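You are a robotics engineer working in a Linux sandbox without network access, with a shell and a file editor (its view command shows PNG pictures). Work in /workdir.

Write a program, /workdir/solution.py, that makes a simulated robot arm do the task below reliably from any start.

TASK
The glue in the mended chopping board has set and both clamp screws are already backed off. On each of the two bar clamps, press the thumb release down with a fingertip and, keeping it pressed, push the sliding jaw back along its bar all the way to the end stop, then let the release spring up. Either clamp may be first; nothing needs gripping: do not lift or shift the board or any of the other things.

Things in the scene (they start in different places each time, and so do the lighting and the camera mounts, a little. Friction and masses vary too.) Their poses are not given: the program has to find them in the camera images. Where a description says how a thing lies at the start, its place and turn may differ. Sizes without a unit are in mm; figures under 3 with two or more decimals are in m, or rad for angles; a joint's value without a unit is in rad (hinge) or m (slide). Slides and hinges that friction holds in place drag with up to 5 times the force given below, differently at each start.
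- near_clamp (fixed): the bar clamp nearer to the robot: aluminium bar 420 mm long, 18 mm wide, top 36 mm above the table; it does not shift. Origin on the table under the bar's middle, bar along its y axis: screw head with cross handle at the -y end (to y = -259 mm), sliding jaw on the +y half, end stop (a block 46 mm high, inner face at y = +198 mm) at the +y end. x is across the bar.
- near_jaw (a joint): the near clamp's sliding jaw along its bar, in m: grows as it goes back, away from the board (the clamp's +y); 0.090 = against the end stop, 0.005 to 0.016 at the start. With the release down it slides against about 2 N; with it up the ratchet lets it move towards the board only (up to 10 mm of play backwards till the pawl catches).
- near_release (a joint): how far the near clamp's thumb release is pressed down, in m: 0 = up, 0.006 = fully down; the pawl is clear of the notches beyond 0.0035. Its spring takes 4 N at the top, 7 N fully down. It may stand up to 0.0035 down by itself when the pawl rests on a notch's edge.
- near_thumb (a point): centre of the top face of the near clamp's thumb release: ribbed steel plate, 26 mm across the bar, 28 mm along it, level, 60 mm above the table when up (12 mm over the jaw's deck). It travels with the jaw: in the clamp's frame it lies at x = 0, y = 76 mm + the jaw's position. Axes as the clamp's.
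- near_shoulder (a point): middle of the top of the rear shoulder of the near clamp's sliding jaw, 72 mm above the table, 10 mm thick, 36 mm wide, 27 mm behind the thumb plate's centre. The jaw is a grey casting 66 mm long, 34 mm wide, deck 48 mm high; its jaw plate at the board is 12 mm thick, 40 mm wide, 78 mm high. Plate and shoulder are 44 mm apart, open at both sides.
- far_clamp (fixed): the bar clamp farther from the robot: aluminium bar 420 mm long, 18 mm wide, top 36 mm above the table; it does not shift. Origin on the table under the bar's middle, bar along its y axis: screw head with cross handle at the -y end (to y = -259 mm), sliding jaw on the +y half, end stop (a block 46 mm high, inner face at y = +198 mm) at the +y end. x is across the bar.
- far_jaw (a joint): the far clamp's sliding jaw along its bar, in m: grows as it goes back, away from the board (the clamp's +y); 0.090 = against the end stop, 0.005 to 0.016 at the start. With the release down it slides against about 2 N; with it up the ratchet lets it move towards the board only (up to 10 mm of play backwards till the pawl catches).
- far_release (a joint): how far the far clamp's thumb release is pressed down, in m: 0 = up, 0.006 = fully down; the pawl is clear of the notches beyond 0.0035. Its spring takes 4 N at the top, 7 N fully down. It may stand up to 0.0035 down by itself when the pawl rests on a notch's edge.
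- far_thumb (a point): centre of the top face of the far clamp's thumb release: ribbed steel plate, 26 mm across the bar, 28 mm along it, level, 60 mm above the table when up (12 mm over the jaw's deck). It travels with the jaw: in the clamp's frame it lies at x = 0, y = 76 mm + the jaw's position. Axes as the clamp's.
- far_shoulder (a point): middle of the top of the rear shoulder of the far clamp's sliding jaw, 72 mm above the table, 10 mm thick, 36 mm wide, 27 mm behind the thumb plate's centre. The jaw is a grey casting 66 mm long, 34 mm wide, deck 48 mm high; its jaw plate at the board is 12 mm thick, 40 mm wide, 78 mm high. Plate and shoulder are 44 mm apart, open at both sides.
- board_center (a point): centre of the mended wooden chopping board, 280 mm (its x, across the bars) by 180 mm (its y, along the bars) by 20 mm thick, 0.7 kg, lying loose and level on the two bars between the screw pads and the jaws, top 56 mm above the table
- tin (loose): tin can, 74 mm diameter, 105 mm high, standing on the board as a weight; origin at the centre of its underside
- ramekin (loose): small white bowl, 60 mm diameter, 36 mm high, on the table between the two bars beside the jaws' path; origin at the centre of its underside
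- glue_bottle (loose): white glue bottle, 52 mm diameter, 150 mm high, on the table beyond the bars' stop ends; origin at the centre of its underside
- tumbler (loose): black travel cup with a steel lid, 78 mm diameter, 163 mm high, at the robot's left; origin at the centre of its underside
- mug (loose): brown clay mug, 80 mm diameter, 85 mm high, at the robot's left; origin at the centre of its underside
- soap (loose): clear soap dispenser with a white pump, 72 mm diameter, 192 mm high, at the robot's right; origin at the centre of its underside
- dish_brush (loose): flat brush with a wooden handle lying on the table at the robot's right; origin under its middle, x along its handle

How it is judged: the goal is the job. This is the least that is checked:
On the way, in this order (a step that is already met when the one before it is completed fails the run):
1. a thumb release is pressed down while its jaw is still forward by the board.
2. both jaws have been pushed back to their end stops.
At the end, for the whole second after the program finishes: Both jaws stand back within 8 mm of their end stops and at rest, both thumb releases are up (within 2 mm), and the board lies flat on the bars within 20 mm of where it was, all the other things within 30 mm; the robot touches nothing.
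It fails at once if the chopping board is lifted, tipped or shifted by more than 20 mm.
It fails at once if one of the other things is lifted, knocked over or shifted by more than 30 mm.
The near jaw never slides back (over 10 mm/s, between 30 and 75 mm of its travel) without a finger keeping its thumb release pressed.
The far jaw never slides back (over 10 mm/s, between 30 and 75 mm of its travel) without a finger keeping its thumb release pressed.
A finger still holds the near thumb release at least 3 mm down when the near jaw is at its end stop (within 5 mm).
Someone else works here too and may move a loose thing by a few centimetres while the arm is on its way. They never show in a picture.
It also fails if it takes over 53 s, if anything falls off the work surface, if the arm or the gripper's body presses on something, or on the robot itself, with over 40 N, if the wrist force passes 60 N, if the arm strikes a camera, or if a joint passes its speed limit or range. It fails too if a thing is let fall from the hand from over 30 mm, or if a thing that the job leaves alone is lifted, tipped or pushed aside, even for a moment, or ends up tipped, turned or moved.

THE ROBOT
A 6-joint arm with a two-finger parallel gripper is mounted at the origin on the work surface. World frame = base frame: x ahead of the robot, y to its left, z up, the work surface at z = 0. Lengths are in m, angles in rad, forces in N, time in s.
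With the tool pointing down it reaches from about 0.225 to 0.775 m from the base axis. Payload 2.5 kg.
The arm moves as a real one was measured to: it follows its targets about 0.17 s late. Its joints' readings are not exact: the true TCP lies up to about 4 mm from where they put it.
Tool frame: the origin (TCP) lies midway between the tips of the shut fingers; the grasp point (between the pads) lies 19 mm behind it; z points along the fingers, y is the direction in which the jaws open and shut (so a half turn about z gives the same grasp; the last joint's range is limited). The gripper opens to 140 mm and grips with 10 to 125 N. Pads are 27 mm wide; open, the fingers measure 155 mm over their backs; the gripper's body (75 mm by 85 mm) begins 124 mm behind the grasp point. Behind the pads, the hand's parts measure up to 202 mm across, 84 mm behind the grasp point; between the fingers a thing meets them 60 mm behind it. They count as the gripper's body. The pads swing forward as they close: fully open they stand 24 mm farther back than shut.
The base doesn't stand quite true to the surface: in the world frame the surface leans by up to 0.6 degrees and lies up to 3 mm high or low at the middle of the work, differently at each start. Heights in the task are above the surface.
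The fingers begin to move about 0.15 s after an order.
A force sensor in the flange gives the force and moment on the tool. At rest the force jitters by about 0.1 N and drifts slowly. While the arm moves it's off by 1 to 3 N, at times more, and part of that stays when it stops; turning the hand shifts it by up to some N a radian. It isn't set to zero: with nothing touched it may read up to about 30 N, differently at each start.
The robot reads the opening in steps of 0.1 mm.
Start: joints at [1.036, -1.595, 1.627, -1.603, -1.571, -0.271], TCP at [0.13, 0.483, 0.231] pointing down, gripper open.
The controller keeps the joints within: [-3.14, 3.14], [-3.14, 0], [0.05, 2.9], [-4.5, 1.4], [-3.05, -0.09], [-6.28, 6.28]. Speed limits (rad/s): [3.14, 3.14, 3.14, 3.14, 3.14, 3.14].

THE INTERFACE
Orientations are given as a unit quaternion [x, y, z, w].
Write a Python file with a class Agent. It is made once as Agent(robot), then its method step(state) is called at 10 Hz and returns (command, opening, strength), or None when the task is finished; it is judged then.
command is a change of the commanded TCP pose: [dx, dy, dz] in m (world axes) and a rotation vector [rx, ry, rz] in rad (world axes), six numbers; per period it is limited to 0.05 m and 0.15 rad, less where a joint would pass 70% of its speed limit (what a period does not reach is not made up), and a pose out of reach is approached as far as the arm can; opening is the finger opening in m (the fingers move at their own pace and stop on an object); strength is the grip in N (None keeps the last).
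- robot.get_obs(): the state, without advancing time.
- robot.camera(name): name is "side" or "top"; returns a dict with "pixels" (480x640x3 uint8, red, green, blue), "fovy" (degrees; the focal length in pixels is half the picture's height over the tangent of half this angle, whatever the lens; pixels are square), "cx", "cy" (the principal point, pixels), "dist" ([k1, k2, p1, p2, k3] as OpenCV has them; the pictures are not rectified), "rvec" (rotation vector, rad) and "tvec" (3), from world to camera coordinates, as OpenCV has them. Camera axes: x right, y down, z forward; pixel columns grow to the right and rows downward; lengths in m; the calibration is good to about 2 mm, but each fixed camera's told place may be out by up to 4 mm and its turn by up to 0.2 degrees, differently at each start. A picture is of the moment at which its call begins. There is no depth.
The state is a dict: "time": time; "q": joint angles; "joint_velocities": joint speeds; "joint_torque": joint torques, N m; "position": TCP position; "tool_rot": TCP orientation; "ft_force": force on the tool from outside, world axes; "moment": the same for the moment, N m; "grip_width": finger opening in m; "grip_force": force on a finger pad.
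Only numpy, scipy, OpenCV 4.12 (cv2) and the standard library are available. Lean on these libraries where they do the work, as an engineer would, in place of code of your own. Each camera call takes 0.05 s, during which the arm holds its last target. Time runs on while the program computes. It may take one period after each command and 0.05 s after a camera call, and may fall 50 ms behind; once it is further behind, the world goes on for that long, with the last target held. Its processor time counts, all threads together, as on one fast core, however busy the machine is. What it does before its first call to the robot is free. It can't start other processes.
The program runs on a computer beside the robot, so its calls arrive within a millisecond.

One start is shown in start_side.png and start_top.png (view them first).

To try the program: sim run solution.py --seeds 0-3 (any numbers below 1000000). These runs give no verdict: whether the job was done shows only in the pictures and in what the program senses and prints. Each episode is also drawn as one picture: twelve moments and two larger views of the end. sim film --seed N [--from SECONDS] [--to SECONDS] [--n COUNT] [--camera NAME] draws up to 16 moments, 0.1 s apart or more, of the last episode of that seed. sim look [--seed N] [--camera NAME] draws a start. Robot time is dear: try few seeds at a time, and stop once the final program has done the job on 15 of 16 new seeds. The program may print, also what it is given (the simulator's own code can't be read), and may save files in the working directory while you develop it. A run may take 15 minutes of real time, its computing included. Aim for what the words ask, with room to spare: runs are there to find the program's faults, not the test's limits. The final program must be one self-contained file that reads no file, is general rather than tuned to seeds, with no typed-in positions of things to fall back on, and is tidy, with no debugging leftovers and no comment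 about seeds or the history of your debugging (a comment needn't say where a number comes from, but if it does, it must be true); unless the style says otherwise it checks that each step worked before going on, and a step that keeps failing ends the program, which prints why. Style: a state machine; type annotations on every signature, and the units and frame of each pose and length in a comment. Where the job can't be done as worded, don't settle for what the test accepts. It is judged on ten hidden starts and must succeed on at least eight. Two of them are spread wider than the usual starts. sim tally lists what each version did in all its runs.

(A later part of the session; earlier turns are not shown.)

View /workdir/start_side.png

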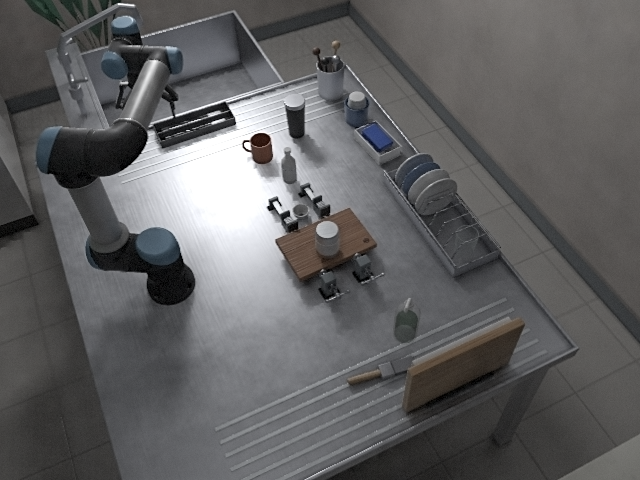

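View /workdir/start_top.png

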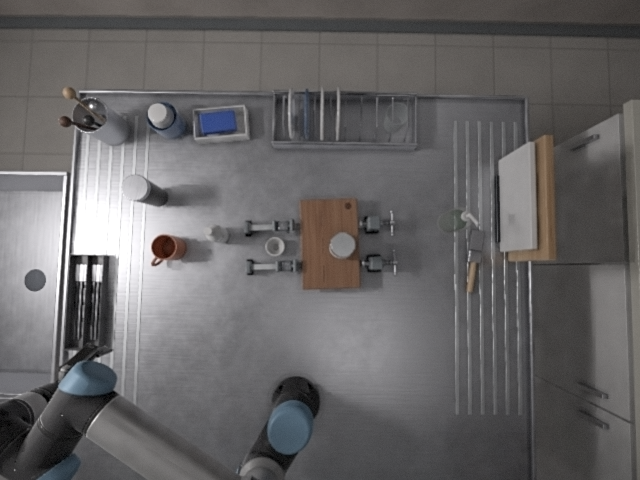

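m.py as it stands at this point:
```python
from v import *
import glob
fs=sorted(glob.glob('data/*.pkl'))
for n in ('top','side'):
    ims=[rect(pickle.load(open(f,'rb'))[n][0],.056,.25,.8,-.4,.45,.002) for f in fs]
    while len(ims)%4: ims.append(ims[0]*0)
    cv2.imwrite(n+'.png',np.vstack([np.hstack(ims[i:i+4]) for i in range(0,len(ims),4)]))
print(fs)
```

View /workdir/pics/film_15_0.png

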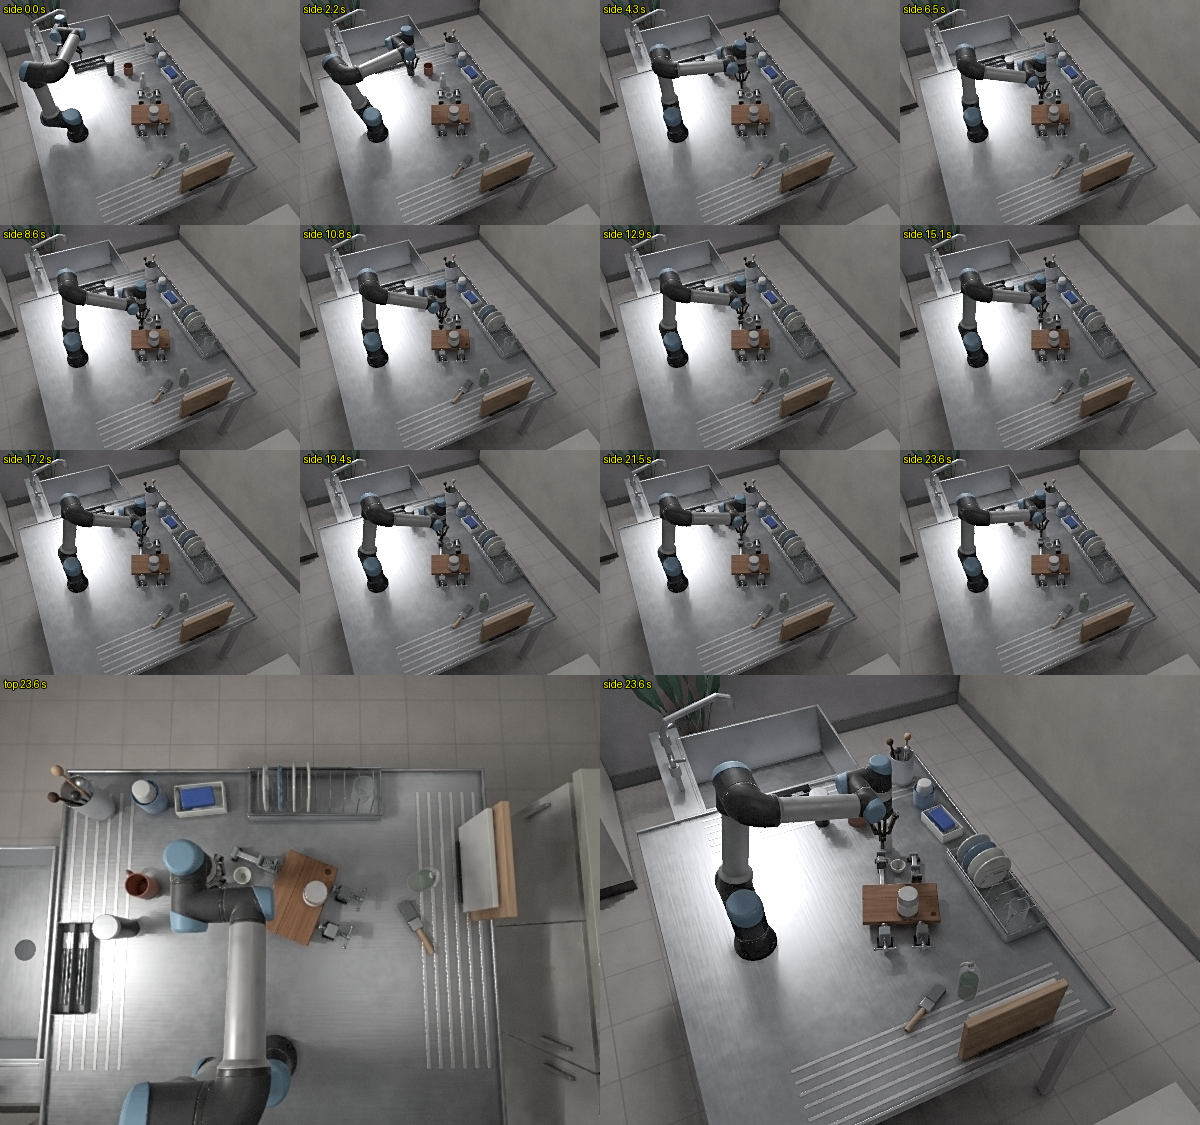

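```bash
cd /workdir; cat > solution.py <<'E'
"""Run the sliding jaws of two bar clamps back to their end stops.

The top camera finds the board by its colour, then the clamps by their edges.
The shut fingertips go down between each jaw's plate and shoulder, hold the thumb
release down by force control and take the jaw along until the end stop is felt.

Frames: "world" is the robot's base frame. A "clamp" frame has its origin on the
table under the bar's middle, x across the bar, y towards the end stop and z up.
Units are m, rad, N and s, except in the image matching, which is in whole mm.
"""
from __future__ import annotations

from dataclasses import dataclass
from enum import Enum, auto
from typing import Any, Generator, NamedTuple

import cv2
import numpy as np
from scipy.spatial.transform import Rotation

PERIOD = 0.1  # s
DEADLINE = 50.5  # s; leaves time to lift clear within the time allowed
GRIP = 35.0  # N, holds the fingers shut

# The clamps: m, clamp frame.
THUMB_Y = 0.076  # centre of the thumb release with the jaw at 0
JAW_END = 0.090  # jaw position at the end stop
JAW_TOLERANCE = 0.006  # error allowed on a jaw position that is seen or felt
FINGER_PLAY = 0.017  # room for the fingertips between jaw plate and shoulder
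RELEASE_STROKE = 0.006
RELEASE_DOWN_Z = 0.054
SHOULDER_Z = 0.072
PLATE_Z = 0.078
HEIGHT_TOLERANCE = 0.012  # table and arm errors together

# TCP heights: m, world frame.
TRAVEL_Z = 0.23  # over everything that stands on the way
HOP_Z = 0.105  # over the clamps and the ramekin
HOVER_Z = PLATE_Z + HEIGHT_TOLERANCE

# Speeds: m/s, and rad/s for the turn.
FREE_SPEED = 0.40
TURN_SPEED = 0.9
SEEK_SPEED = 0.010
PRESS_SPEED = 0.004
SLIDE_SPEED = 0.020
CREEP_SPEED = 0.006

# Forces: N.
TOUCH_FORCE = 2.5  # under the release spring's preload
BOTTOM_FORCE = 11.0  # over the spring's force at full stroke
HOLD_FORCE = 14.0
LEAST_HOLD_FORCE = 9.0  # the jaw is not moved with less than this on the release
STOP_FORCE = 18.0  # over the jaw's greatest drag
REST_FORCE = 4.0  # keeps the jaw on its stop while the release comes up
COLLISION_FORCE = 25.0
FORCE_GAIN = 1.5e-5  # m per period for each N of error
UNLOAD_GAIN = 3.5e-5  # m per period for each N of error

MIN_SPRING_TRAVEL = 0.001  # m; more give than this tells the release from the casting
RELEASE_UP_DEPTH = 0.0015  # m; a release that is up is met within this depth
NUDGE = 0.007  # m along the bar, after landing on the plate or the shoulder
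MAX_LOOKS = 3
MAX_LANDINGS = 4  # per clamp
MAX_PUSHES = 2  # per clamp


# --------------------------------------------------------------------------- vision

class Edge(NamedTuple):
    """A level, straight edge of a clamp: mm, clamp frame."""

    axis: int  # the axis normal to the edge: 0 = x, 1 = y
    at: int  # place on that axis
    start: int  # extent along the other axis
    end: int
    z: int
    sign: int  # +1 brighter or -1 darker in the direction of the axis, 0 = either


def sides(half_width: int, y0: int, y1: int, z: int, bright: int) -> list[Edge]:
    """The two edges along the bar of a level face (mm, clamp frame)."""
    return [Edge(0, -half_width, y0, y1, z, bright), Edge(0, half_width, y0, y1, z, -bright)]


def ends(half_width: int, y0: int, y1: int, z: int, bright: int) -> list[Edge]:
    """The two edges across the bar of a level face (mm, clamp frame)."""
    return [Edge(1, y0, -half_width, half_width, z, bright),
            Edge(1, y1, -half_width, half_width, z, -bright)]


BODY_EDGES = [
    *sides(9, 132, 190, 36, 1), Edge(1, 196, -8, 8, 36, -1),  # bar
    *sides(17, 198, 212, 46, 0), *ends(17, 198, 212, 46, 0),  # end stop
    *sides(27, 190, 210, 6, -1), *sides(27, -212, -172, 6, -1),  # black feet
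    *sides(17, -206, -178, 64, 0),  # screw head
]
JAW_EDGES = [  # with the jaw at 0
    *sides(18, 98, 108, 72, 0), Edge(1, 98, -18, 18, 72, 1), Edge(1, 108, -18, 18, 72, 0),  # shoulder
    *sides(20, 42, 54, 78, 0), *ends(20, 42, 54, 78, 1),  # jaw plate
    *sides(13, 62, 90, 60, 1), *ends(13, 62, 90, 60, 1),  # thumb release
]
BOARD_SIZE = (280.0, 180.0)  # mm, across and along the bars
BOARD_TOP = 0.056  # m, world frame
BOARD_SIZE_TOLERANCE = 45.0  # mm, both sides together
SEARCH_X = np.arange(-105, 106)  # clamp origin: mm from the board's centre, board's axes
SEARCH_Y = np.arange(34, 71)
SEARCH_TURNS = np.radians(np.arange(-5.0, 5.1, 0.5))  # bars against the board
MIN_BAR_OFFSET = 25  # mm from the board's centre line
START_JAWS = np.arange(2, 21)  # mm along the bar
ALL_JAWS = np.arange(0, 97)
PLAN_HALF = (140, 300)  # mm, half the size in x and y of a plan view
EDGE_CONTRAST = 0.06  # log brightness per mm at which an edge counts as clear
MIN_CLAMP_SCORE = 55.0


@dataclass
class Clamp:
    """What is known of one clamp."""

    name: str
    origin: np.ndarray  # m, world frame
    axes: np.ndarray  # rotation from the clamp frame to the world frame
    jaw: float  # m along the bar, 0 = at the board
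    landings: int = 0
    pushes: int = 0
    done: bool = False

    def to_world(self, y: float, z: float) -> np.ndarray:
        """World position (m) of a point on the bar's centre plane (m, clamp frame)."""
        return self.origin + self.axes @ [0.0, y, z]


def yaw_axes(yaw: float) -> np.ndarray:
    """Rotation matrix for a turn (rad) about the world's z axis."""
    return Rotation.from_euler("z", yaw).as_matrix()


class TopView:
    """An undistorted picture from the top camera, averaged over a few frames."""

    def __init__(self, shots: list[dict[str, Any]]) -> None:
        shot = shots[0]
        focal = shot["pixels"].shape[0] / 2 / np.tan(np.radians(shot["fovy"]) / 2)  # pixels
        self.intrinsics = np.array([[focal, 0, shot["cx"]], [0, focal, shot["cy"]], [0, 0, 1]])
        self.rotation = Rotation.from_rotvec(shot["rvec"]).as_matrix()  # world to camera
        self.translation = np.asarray(shot["tvec"], float)  # m, camera frame
        mean = np.mean([s["pixels"] for s in shots], axis=0).astype(np.float32)
        self.rgb = cv2.undistort(mean, self.intrinsics, np.asarray(shot["dist"], float))
        self.log_grey = np.log(self.rgb.mean(axis=2) + 10.0)

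    def homography(self, corner: np.ndarray, axes: np.ndarray) -> np.ndarray:
        """Map (y, x) in mm along the axes, from a corner (m, world frame), to pixels."""
        steps = self.rotation @ axes[:, [1, 0]] / 1000
        return self.intrinsics @ np.c_[steps, self.rotation @ corner + self.translation]

    def find_board(self) -> tuple[np.ndarray, float] | None:
        """The table point under the board's centre (m, world frame) and its yaw (rad)."""
        red, blue = self.rgb[..., 0], self.rgb[..., 2]
        warmth = (red - blue) / (red + blue + 10.0)
        warmth -= np.median(warmth[::4, ::4])
        to_plan = np.linalg.inv(self.homography(np.array([0, 0, BOARD_TOP]), np.eye(3)))
        best, best_error = None, BOARD_SIZE_TOLERANCE
        for level in (0.10, 0.15, 0.20):
            mask = (warmth > level).astype(np.uint8)
            for outline in cv2.findContours(mask, cv2.RETR_EXTERNAL, cv2.CHAIN_APPROX_SIMPLE)[0]:
                points = cv2.perspectiveTransform(outline.astype(np.float32), to_plan)[:, 0, ::-1]
                (x, y), (length, width), angle = cv2.minAreaRect(points.copy())  # mm, world frame
                if length < width:
                    length, width, angle = width, length, angle + 90
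                error = abs(length - BOARD_SIZE[0]) + abs(width - BOARD_SIZE[1])
                if error < best_error:
                    best, best_error = (np.array([x, y, 0.0]) / 1000, np.radians(angle)), error
        return best

    def edge_scores(self, edges: list[Edge], origin: np.ndarray, axes: np.ndarray,
                    xs: np.ndarray, ys: np.ndarray) -> np.ndarray:
        """How well the edges fit when shifted by each (x, y), in mm along the axes,
        from the origin (m, world frame)."""
        half_x, half_y = PLAN_HALF
        plans = {}
        for z in {edge.z for edge in edges}:
            corner = origin + axes @ [-half_x, -half_y, z] / 1000
            plans[z] = cv2.warpPerspective(
                self.log_grey, self.homography(corner, axes), (2 * half_y + 1, 2 * half_x + 1),
                flags=cv2.INTER_CUBIC | cv2.WARP_INVERSE_MAP)
        scores = np.zeros((len(xs), len(ys)))
        for edge in edges:
            length, middle = edge.end - edge.start + 1, (edge.start + edge.end) // 2
            x, y = (middle, edge.at) if edge.axis else (edge.at, middle)
            slope = cv2.Sobel(plans[edge.z], cv2.CV_32F, edge.axis, 1 - edge.axis, scale=1 / 8)
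            slope = cv2.blur(slope, (1, length) if edge.axis else (length, 1))
            slope = slope[np.ix_(half_x + x + xs, half_y + y + ys)]
            contrast = slope * edge.sign if edge.sign else np.abs(slope)
            scores += np.sqrt(length) * np.tanh(contrast / EDGE_CONTRAST)
        return scores

    def fit_pair(self, centre: np.ndarray, yaw: float) -> tuple[float, list[Clamp]]:
        """The mean score and the places of two clamps side by side, turned by yaw (rad),
        under a board at centre (m, world frame)."""
        axes = yaw_axes(yaw)
        jaw_ys = np.arange(SEARCH_Y[0], SEARCH_Y[-1] + START_JAWS[-1] + 1)
        body = self.edge_scores(BODY_EDGES, centre, axes, SEARCH_X, SEARCH_Y)
        jaw = self.edge_scores(JAW_EDGES, centre, axes, SEARCH_X, jaw_ys)
        scores = np.stack([body + jaw[:, j:j + len(SEARCH_Y)] for j in START_JAWS], axis=2)
        halves = [SEARCH_X <= -MIN_BAR_OFFSET, SEARCH_X >= MIN_BAR_OFFSET]
        by_y = np.mean([scores[half].max(axis=(0, 2)) for half in halves], axis=0)
        iy = by_y.argmax()
        places = []
        for half in halves:
            table = scores[half, iy]
            ix, ij = np.unravel_index(table.argmax(), table.shape)
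            origin = centre + axes @ [SEARCH_X[half][ix], SEARCH_Y[iy], 0] / 1000
            places.append((origin, START_JAWS[ij] / 1000))
        places.sort(key=lambda place: place[0][0])
        return float(by_y[iy]), [Clamp(name, origin, axes, jaw_at)
                                 for name, (origin, jaw_at) in zip(("near", "far"), places)]

    def find_clamps(self) -> list[Clamp]:
        """The near and the far clamp, or nothing if they are not clearly seen."""
        board = self.find_board()
        if board is None:
            return []
        centre, yaw = board
        yaw = max((yaw, yaw + np.pi), key=lambda way: self.fit_pair(centre, way)[0])
        score, clamps = max((self.fit_pair(centre, yaw + turn) for turn in SEARCH_TURNS),
                            key=lambda fit: fit[0])
        return clamps if score >= MIN_CLAMP_SCORE else []

    def find_jaw(self, clamp: Clamp) -> float:
        """The jaw's position (m along the bar) on a clamp whose place is known."""
        scores = self.edge_scores(JAW_EDGES, clamp.origin, clamp.axes, np.arange(-2, 3), ALL_JAWS)
        return float(ALL_JAWS[scores.max(axis=0).argmax()]) / 1000


# -------------------------------------------------------------------- state machine

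class State(Enum):
    LOCATE = auto()
    APPROACH = auto()
    PRESS = auto()
    SLIDE = auto()
    LET_UP = auto()
    CHECK_RELEASE = auto()
    NEXT_CLAMP = auto()
    WITHDRAW = auto()
    INSPECT = auto()
    ABORT = auto()
    FINISHED = auto()


class StepFailed(Exception):
    """A step cannot be completed; the message says why."""


# Both yield one command per period: TCP shift (m) and rotation vector (rad), world axes.
Motion = Generator[np.ndarray, None, None]
Phase = Generator[np.ndarray, None, State]  # returns the state to go to


class Agent:
    """Runs one phase per state; each phase checks its result and names the next state."""

    def __init__(self, robot: Any) -> None:
        self.robot = robot
        self.obs = robot.get_obs()
        self.home = np.array(self.obs["position"])  # m, world frame; out of the camera's way
        self.force_zero = np.array(self.obs["ft_force"])  # N, world axes
        self.clamps: list[Clamp] = []
        self.index = 0
        self.nudge = 0.0  # m along the bar: correction of the landing point, found by touch
        self.missed_at: list[float] = []  # the nudges (m) that missed the present release
        self.bottom_z = 0.0  # m, clamp frame: TCP height with the release fully down
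        self.phases = {
            State.LOCATE: self.locate, State.APPROACH: self.approach, State.PRESS: self.press,
            State.SLIDE: self.slide, State.LET_UP: self.let_up,
            State.CHECK_RELEASE: self.check_release, State.NEXT_CLAMP: self.next_clamp,
            State.WITHDRAW: self.withdraw, State.INSPECT: self.inspect, State.ABORT: self.abort,
        }
        self.enter(State.LOCATE)

    def enter(self, state: State) -> None:
        self.state = state
        if state is not State.FINISHED:
            self.phase = self.phases[state]()

    def step(self, state: dict[str, Any]) -> tuple[np.ndarray, float, float] | None:
        self.obs = state
        while self.state is not State.FINISHED:
            try:
                if state["time"] > DEADLINE and self.state is not State.ABORT:
                    raise StepFailed("out of time")
                return next(self.phase), 0.0, GRIP
            except StopIteration as end:
                self.enter(end.value)
            except StepFailed as failure:
                print(f"Giving up in {self.state.name}: {failure}")
                self.enter(State.ABORT)
        return None

    # Sensing

    @property
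    def clamp(self) -> Clamp:
        return self.clamps[self.index]

    @property
    def tip(self) -> np.ndarray:
        """TCP position: m, clamp frame."""
        return self.clamp.axes.T @ (self.obs["position"] - self.clamp.origin)

    @property
    def force(self) -> np.ndarray:
        """Force on the tool since it was last zeroed: N, clamp axes."""
        return self.clamp.axes.T @ (self.obs["ft_force"] - self.force_zero)

    def look(self) -> TopView:
        return TopView([self.robot.camera("top") for _ in range(3)])

    # Motions

    def shift(self, x: float = 0.0, y: float = 0.0, z: float = 0.0) -> np.ndarray:
        """The command for a shift of the TCP (m, clamp axes)."""
        return np.r_[self.clamp.axes @ [x, y, z], np.zeros(3)]

    def wait(self, periods: int) -> Motion:
        for _ in range(periods):
            yield np.zeros(6)

    def zero_force(self) -> Motion:
        """Take the force reading at rest, touching nothing, as zero."""
        readings = [self.obs["ft_force"]]
        for _ in range(2):
            yield np.zeros(6)
            readings.append(self.obs["ft_force"])
        self.force_zero = np.mean(readings, axis=0)

    def glide(self, change: np.ndarray, periods: int) -> Motion:
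        """Spread a change of pose (m and rad, world axes) smoothly over some periods."""
        for share in np.diff(-np.cos(np.linspace(0, np.pi, periods + 1)) / 2):
            yield change * share

    def turn_to_bar(self) -> np.ndarray:
        """The least turn (rad, world axes) that points the tool down, shutting across the bar."""
        now = Rotation.from_quat(self.obs["tool_rot"])
        across, along, up = self.clamp.axes.T
        turns = [Rotation.from_matrix(np.c_[way * along, way * across, -up]) * now.inv()
                 for way in (1, -1)]
        return min(turns, key=Rotation.magnitude).as_rotvec()

    def move_to(self, goal: np.ndarray) -> Motion:
        """Move from rest through free space to a TCP position (m, world frame), and check it."""
        for _ in range(3):
            offset, turn = goal - self.obs["position"], self.turn_to_bar()
            distance, angle = np.linalg.norm(offset), np.linalg.norm(turn)
            if distance < 0.0015 and angle < 0.01:
                return
            duration = max(np.pi / 2 * max(distance / FREE_SPEED, angle / TURN_SPEED),
                           2.4 * np.sqrt(distance))  # s; bounds speed and acceleration
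            for command in self.glide(np.r_[offset, turn], int(np.ceil(duration / PERIOD))):
                if np.linalg.norm(self.force) > COLLISION_FORCE:
                    raise StepFailed("the hand ran into something")
                yield command
            yield from self.wait(5)
        raise StepFailed(f"the arm does not reach {np.round(goal, 3)}")

    def rise_to(self, z: float) -> Motion:
        """Go straight up to a TCP height (m, world frame), out of contact if need be."""
        height = max(z - self.obs["position"][2], 0.0)
        yield from self.glide(np.array([0, 0, height, 0, 0, 0]), 4 + int(height / 0.02))
        yield from self.wait(4)

    def hold_release(self, advance: float) -> np.ndarray:
        """The command to advance (m along the bar), keeping the release down and following the bar."""
        side, _, up = self.force
        x, z = np.clip(FORCE_GAIN * np.array([side, up - HOLD_FORCE]), -0.0003, 0.0003)
        return self.shift(x, advance, z)

    # States

    def locate(self) -> Phase:
        for _ in range(MAX_LOOKS):
            self.clamps = self.look().find_clamps()
            yield from self.wait(1)
            if self.clamps:
                return State.NEXT_CLAMP
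        raise StepFailed("the board and its clamps are not seen")

    def next_clamp(self) -> Phase:
        """Go over to a clamp that is still to do, or leave if there is none."""
        waiting = [i for i, clamp in enumerate(self.clamps) if not clamp.done]
        if not waiting:
            return State.WITHDRAW
        self.index, self.missed_at = waiting[0], []
        if self.clamp.pushes >= MAX_PUSHES:
            raise StepFailed(f"the {self.clamp.name} clamp is not open after {MAX_PUSHES} pushes")
        height = max(self.obs["position"][2], HOP_Z)
        yield from self.move_to(self.clamp.to_world(THUMB_Y + self.clamp.jaw + self.nudge, height))
        return State.APPROACH

    def approach(self) -> Phase:
        """Stand just over the thumb release with the fingers shut."""
        yield from self.move_to(self.clamp.to_world(THUMB_Y + self.clamp.jaw + self.nudge, HOVER_Z))
        if self.obs["grip_width"] > 0.003:
            raise StepFailed("the fingers do not shut")
        yield from self.zero_force()
        return State.PRESS

    def press(self) -> Phase:
        """Go down until something is firm; the release is known by its height and its give."""
        touched_z = None  # m, clamp frame
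        while self.force[2] < BOTTOM_FORCE:
            if self.tip[2] < RELEASE_DOWN_Z - HEIGHT_TOLERANCE:
                break
            if self.force[2] < TOUCH_FORCE:
                touched_z = None
            elif touched_z is None:
                touched_z = self.tip[2]
            yield self.shift(z=-PERIOD * (SEEK_SPEED if touched_z is None else PRESS_SPEED))
        z = self.tip[2]
        gave = touched_z is not None and touched_z - z > MIN_SPRING_TRAVEL
        if gave and abs(z - RELEASE_DOWN_Z) < HEIGHT_TOLERANCE:
            return State.SLIDE

        self.clamp.landings += 1
        print(f"Missed the {self.clamp.name} release: stopped {z * 1000:.0f} mm over the table")
        if self.clamp.landings >= MAX_LANDINGS:
            raise StepFailed(f"the {self.clamp.name} thumb release is not found by touch")
        self.missed_at.append(self.nudge)
        towards_board = z < (SHOULDER_Z + PLATE_Z) / 2
        if len(self.missed_at) > 1:  # the last guess was wrong: try the other side
            towards_board = self.missed_at[-1] > self.missed_at[-2]
        self.nudge = min(self.missed_at) - NUDGE if towards_board else max(self.missed_at) + NUDGE
        yield from self.rise_to(HOVER_Z)
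        return State.APPROACH

    def slide(self) -> Phase:
        """Take the jaw back until it is stopped; the distance gone tells if by the end stop."""
        clamp = self.clamp
        clamp.pushes += 1
        for _ in range(3):
            yield self.hold_release(0.0)
        start_y, expected = self.tip[1], JAW_END - clamp.jaw  # m along the bar
        ordered = 0.0  # m along the bar
        weak = 0  # periods
        while -self.force[1] < STOP_FORCE:
            if ordered > expected + FINGER_PLAY + 2 * JAW_TOLERANCE:
                raise StepFailed(f"the {clamp.name} end stop is not felt")
            weak = weak + 1 if self.force[2] < LEAST_HOLD_FORCE else 0
            if weak > 20:
                raise StepFailed(f"the finger lost the {clamp.name} release")
            speed = SLIDE_SPEED if ordered < expected - JAW_TOLERANCE else CREEP_SPEED
            advance = 0.0 if weak else speed * PERIOD
            ordered += advance
            yield self.hold_release(advance)
        gone = self.tip[1] - start_y
        clamp.done = gone > expected - JAW_TOLERANCE
        if not clamp.done:
            print(f"The {clamp.name} jaw stuck after {gone * 1000:.0f} of {expected * 1000:.0f} mm")
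            yield self.hold_release(gone - ordered)
        clamp.jaw = JAW_END if clamp.done else clamp.jaw + gone
        return State.LET_UP

    def let_up(self) -> Phase:
        """Ease the push with the release still down, then lift off without dragging the jaw."""
        for _ in range(8):
            excess = -self.force[1] - REST_FORCE
            yield self.hold_release(-UNLOAD_GAIN * max(excess, 0.0) * 0.7)
        self.bottom_z = self.tip[2]
        yield from self.glide(self.shift(z=RELEASE_STROKE + 0.005), 6)
        if self.clamp.done:
            return State.CHECK_RELEASE
        yield from self.rise_to(HOP_Z)
        return State.WITHDRAW

    def check_release(self) -> Phase:
        """Step off the shoulder and touch the release lightly to feel that it has come up."""
        yield from self.wait(1)
        yield from self.glide(self.shift(y=-0.004), 2)
        yield from self.wait(3)
        yield from self.zero_force()
        probe_z = self.bottom_z + RELEASE_STROKE - RELEASE_UP_DEPTH  # m, clamp frame
        yield from self.glide(self.shift(z=probe_z - self.tip[2]), 3)
        yield from self.wait(4)
        if self.force[2] < TOUCH_FORCE:
            print(f"The {self.clamp.name} release has not come up")
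            self.clamp.done = False
        yield from self.rise_to(HOP_Z)
        return State.NEXT_CLAMP

    def withdraw(self) -> Phase:
        yield from self.rise_to(TRAVEL_Z)
        yield from self.move_to(self.home)
        return State.INSPECT

    def inspect(self) -> Phase:
        """See where the jaws stand, now that the arm is out of the way."""
        view = self.look()
        for clamp in self.clamps:
            clamp.jaw = min(view.find_jaw(clamp), JAW_END)
            clamp.done = clamp.done and clamp.jaw >= JAW_END - JAW_TOLERANCE
            print(f"The {clamp.name} jaw is seen {(JAW_END - clamp.jaw) * 1000:.0f} mm from its stop")
        yield from self.wait(1)
        if all(clamp.done for clamp in self.clamps):
            print("Both jaws are at their end stops and both releases are up")
            return State.FINISHED
        return State.NEXT_CLAMP

    def abort(self) -> Phase:
        yield from self.rise_to(HOP_Z)
        return State.FINISHED
E
sed -i 's/UNLOAD_GAIN = 3.5e-5/UNLOAD_GAIN = 2.5e-5/; s/ \* max(excess, 0.0) \* 0.7)/ * max(excess, 0.0))/' solution.py
cat > tv.py <<'E'
import solution as S,pickle,glob,numpy as np,time
for f in sorted(glob.glob('data/*.pkl')):
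    d=pickle.load(open(f,'rb'));t=time.process_time();v=S.TopView(d['top']);cl=v.find_clamps();t=time.process_time()-t
    c,y=v.find_board();yaw=np.arctan2(cl[0].axes[1,0],cl[0].axes[0,0])
    print([np.round(k.axes.T@(k.origin-c)*1e3)[:2].tolist()+[k.jaw,v.find_jaw(k)] for k in cl],round(np.degrees(yaw),1),np.round([v.fit_pair(c,yaw)[0],v.fit_pair(c,y)[0],v.fit_pair(c,y+np.pi)[0]]),round(t,2))
E
python3 tv.py
cat > dev.py <<'E'
import sys,os; sys.path.insert(0,'/workdir')
import numpy as np, pickle
import solution as S
class Agent(S.Agent):
    def __init__(s,r):
        s.rows=[]; s.ev=[]; s.views=[]; super().__init__(r); s.id=int(abs(s.obs['ft_force'][0])*1e5)
    def look(s):
        sh=[s.robot.camera('top') for _ in range(3)]; s.views.append(sh); return S.TopView(sh)
    def enter(s,st):
        if s.clamps: s.ev.append('%s %.1f %s %s'%(st.name,s.obs['time'],np.round((s.tip-[0,.076,0])*1e3,1),np.round(s.force,1)))
        super().enter(st)
    def step(s,st):
        r=super().step(st)
        if s.clamps: s.rows.append((s.state.name,s.index,st['time'],*((s.tip-[0,.076,0])*1e3),*s.force))
        if r is None:
            print(s.id); print('\n'.join(s.ev))
            pickle.dump((s.rows,s.views),open(f'/workdir/logs/{s.id}.pkl','wb'))
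        return r
E
```

```text
[[-59.0, 53.0, np.float64(0.015), 0.015], [63.0, 53.0, np.float64(0.008), 0.008]] 6.9 [82. 82. 35.] 0.64
[[-63.0, 51.0, np.float64(0.008), 0.008], [68.0, 51.0, np.float64(0.009), 0.009]] -21.4 [86. 33. 76.] 0.52
[[-54.0, 50.0, np.float64(0.013), 0.013], [64.0, 50.0, np.float64(0.008), 0.008]] -1.1 [89. 36. 85.] 0.5
[[-55.0, 51.0, np.float64(0.009), 0.009], [73.0, 51.0, np.float64(0.005), 0.005]] 16.3 [84. 83. 33.] 0.49
[[-68.0, 51.0, np.float64(0.011), 0.011], [51.0, 51.0, np.float64(0.013), 0.013]] -12.1 [78. 33. 75.] 0.5
[[-62.0, 48.0, np.float64(0.016), 0.016], [62.0, 48.0, np.float64(0.007), 0.006]] -8.8 [82. 41. 82.] 0.52
[[-60.0, 53.0, np.float64(0.011), 0.011], [68.0, 53.0, np.float64(0.011), 0.011]] -37.4 [86. 35. 85.] 0.54
[[-56.0, 52.0, np.float64(0.014), 0.014], [76.0, 52.0, np.float64(0.007), 0.006]] 13.2 [85. 85. 35.] 0.54
[[-65.0, 55.0, np.float64(0.015), 0.015], [69.0, 55.0, np.float64(0.015), 0.015]] -7.4 [73. 33. 73.] 0.5
[[-67.0, 54.0, np.float64(0.013), 0.013], [53.0, 54.0, np.float64(0.015), 0.015]] -14.3 [89. 38. 89.] 0.54
[[-54.0, 53.0, np.float64(0.013), 0.013], [74.0, 53.0, np.float64(0.009), 0.009]] -10.6 [83. 39. 76.] 0.53
[[-65.0, 50.0, np.float64(0.01), 0.01], [58.0, 50.0, np.float64(0.013), 0.013]] -11.3 [85. 34. 83.] 0.54
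[[-60.0, 50.0, np.float64(0.017), 0.017], [73.0, 50.0, np.float64(0.012), 0.012]] 4.1 [81. 79. 33.] 0.52
[[-69.0, 50.0, np.float64(0.016), 0.016], [58.0, 50.0, np.float64(0.014), 0.014]] -29.7 [91. 30. 86.] 0.52
```

```bash
cd /workdir; sim run dev.py --seeds 1-3
```

```text
seed 1: ran (42.49 s, 0.49 s of it while the program computed)
  peaks (forces smoothed over 0.04 s; joint_speed as a share of its limit): {'wrist_N': 26.96, 'joint_speed': 0.34}
  printed:
    The near jaw is seen 0 mm from its stop
    The far jaw is seen 1 mm from its stop
    Both jaws are at their end stops and both releases are up
    67448
    NEXT_CLAMP 0.7 [-358.8  316.1  231.2] [ 0.  -0.3  0.4]
    APPROACH 3.1 [ -0.   15.  231.2] [ 0.6  1.8 -0.1]
    PRESS 4.8 [ 0. 15. 90.] [-0.1 -0.  -0.2]
    SLIDE 9.4 [ 0.3 15.2 53.8] [-4.9  1.1 14.4]
    LET_UP 15.5 [-0.4 95.6 53.6] [ -0.6 -18.2  14.5]
    CHECK_RELEASE 16.9 [-1.3 95.3 61.2] [ 2.7 -5.6 -5. ]
    NEXT_CLAMP 19.4 [ -1.5  92.3 104.6] [ 0.4 -0.4 -0.5]
    APPROACH 20.9 [-1.000e-01  8.000e+00  1.051e+02] [-0.8 -0.9  0.6]
    PRESS 21.9 [ 0.  8. 90.] [ 0.2 -0.3  0.1]
    SLIDE 26.3 [ 0.3  8.1 53.2] [-4.5  0.5 14.1]
    LET_UP 33.0 [-0.3 95.7 53. ] [ -1.5 -20.4  14.7]
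    CHECK_RELEASE 34.4 [-1.2 95.3 60.1] [ 3.4 -8.  -6.3]
    NEXT_CLAMP 36.9 [ -1.7  92.7 104.5] [-0.8 -0.4  0.1]
    WITHDRAW 36.9 [ -1.7  92.7 104.5] [-0.8 -0.4  0.1]
    INSPECT 40.9 [-480.8  316.1  231.3] [ 0.4 -0.4  0.3]
    FINISHED 41.2 [-480.8  316.1  231.3] [ 0.7 -0.  -0.1]
seed 2: ran (44.45 s, 0.55 s of it while the program computed)
  peaks (forces smoothed over 0.04 s; joint_speed as a share of its limit): {'wrist_N': 29.91, 'joint_speed': 0.32}
  printed:
    The near jaw is seen 0 mm from its stop
    The far jaw is seen 0 mm from its stop
    Both jaws are at their end stops and both releases are up
    24718
    NEXT_CLAMP 0.8 [-641.2  208.3  231.2] [-0.2 -0.1  0.2]
    APPROACH 4.0 [ -0.   11.  231.2] [-0.3 -0.5  0.7]
    PRESS 5.7 [ 0. 11. 90.] [ 0.1 -0.   0.3]
    SLIDE 10.2 [ 0.3 11.2 53.4] [-3.7 -1.  11.8]
    LET_UP 16.5 [-0.6 95.8 53.7] [ -0.7 -20.2  16.5]
    CHECK_RELEASE 17.9 [-1.6 95.3 61.6] [ 1.4 -4.1 -5.1]
    NEXT_CLAMP 20.4 [ -1.8  92.  104.6] [ 0.3 -0.6 -0.7]
    APPROACH 21.9 [-1.000e-01  1.100e+01  1.051e+02] [ 0.5 -0.7 -0. ]
    PRESS 22.9 [ 0. 11. 90.] [-0.2  0.1 -0. ]
    SLIDE 27.3 [ 0.3 11.1 53.5] [-4.7 -0.7 13. ]
    LET_UP 34.0 [-0.1 97.9 53.8] [ -1.1 -19.   15.4]
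    CHECK_RELEASE 35.4 [-1.1 97.5 61.2] [ 2.6 -4.9 -5.5]
    NEXT_CLAMP 37.9 [ -1.5  94.6 104.5] [ 0.3 -0.7  0.9]
    WITHDRAW 37.9 [ -1.5  94.6 104.5] [ 0.3 -0.7  0.9]
    INSPECT 42.9 [-769.2  208.3  231.3] [ 0.2 -1.1  0.4]
    FINISHED 43.1 [-769.2  208.3  231.3] [ 0.2 -1.   0.8]
seed 3: ran (46.0 s, 0.5 s of it while the program computed)
  peaks (forces smoothed over 0.04 s; joint_speed as a share of its limit): {'wrist_N': 27.7, 'joint_speed': 0.33}
  printed:
    The near jaw is seen 0 mm from its stop
    The far jaw is seen 0 mm from its stop
    Both jaws are at their end stops and both releases are up
    278405
    NEXT_CLAMP 0.8 [-437.4  391.1  231.2] [-0.1  0.1 -0. ]
    APPROACH 3.5 [ -0.   13.  231.2] [-0.5 -0.5 -0.3]
    PRESS 5.2 [ 0. 13. 90.] [-0.1  0.1  0.1]
    SLIDE 10.1 [ 0.4 13.1 51. ] [-4.6  0.7 15. ]
    LET_UP 17.6 [ -0.6 103.5  51.2] [ -0.8 -20.1  15.2]
    CHECK_RELEASE 18.9 [ -1.6 103.1  59.1] [ 2.5 -5.3 -5.9]
    NEXT_CLAMP 21.4 [ -1.7  99.8 104.6] [-0.  -0.4  0.1]
    APPROACH 22.9 [-1.000e-01  1.500e+01  1.051e+02] [-0.3  0.5  0.4]
    PRESS 23.9 [ 0. 15. 90.] [-0.1 -0.   0.3]
    SLIDE 28.6 [ 0.3 15.2 52.7] [-3.4  0.4 11.2]
    LET_UP 36.1 [ -0.  103.7  52.7] [ -1.2 -19.6  14.6]
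    CHECK_RELEASE 37.5 [ -1.  103.3  60.2] [ 4.4 -6.6 -6.6]
    NEXT_CLAMP 40.0 [ -1.3 100.4 104.5] [-0.5 -0.5 -0.1]
    WITHDRAW 40.0 [ -1.3 100.4 104.5] [-0.5 -0.5 -0.1]
    INSPECT 44.5 [-557.4  391.1  231.3] [ 0.3 -0.3  0. ]
    FINISHED 44.7 [-557.4  391.1  231.3] [ 0.2 -0.3 -0.2]
seed 1 drawn, picture: /workdir/pics/film_18_1.png
seed 2 drawn, picture: /workdir/pics/film_18_2.png
seed 3 drawn, picture: /workdir/pics/film_18_3.png
3 run
```

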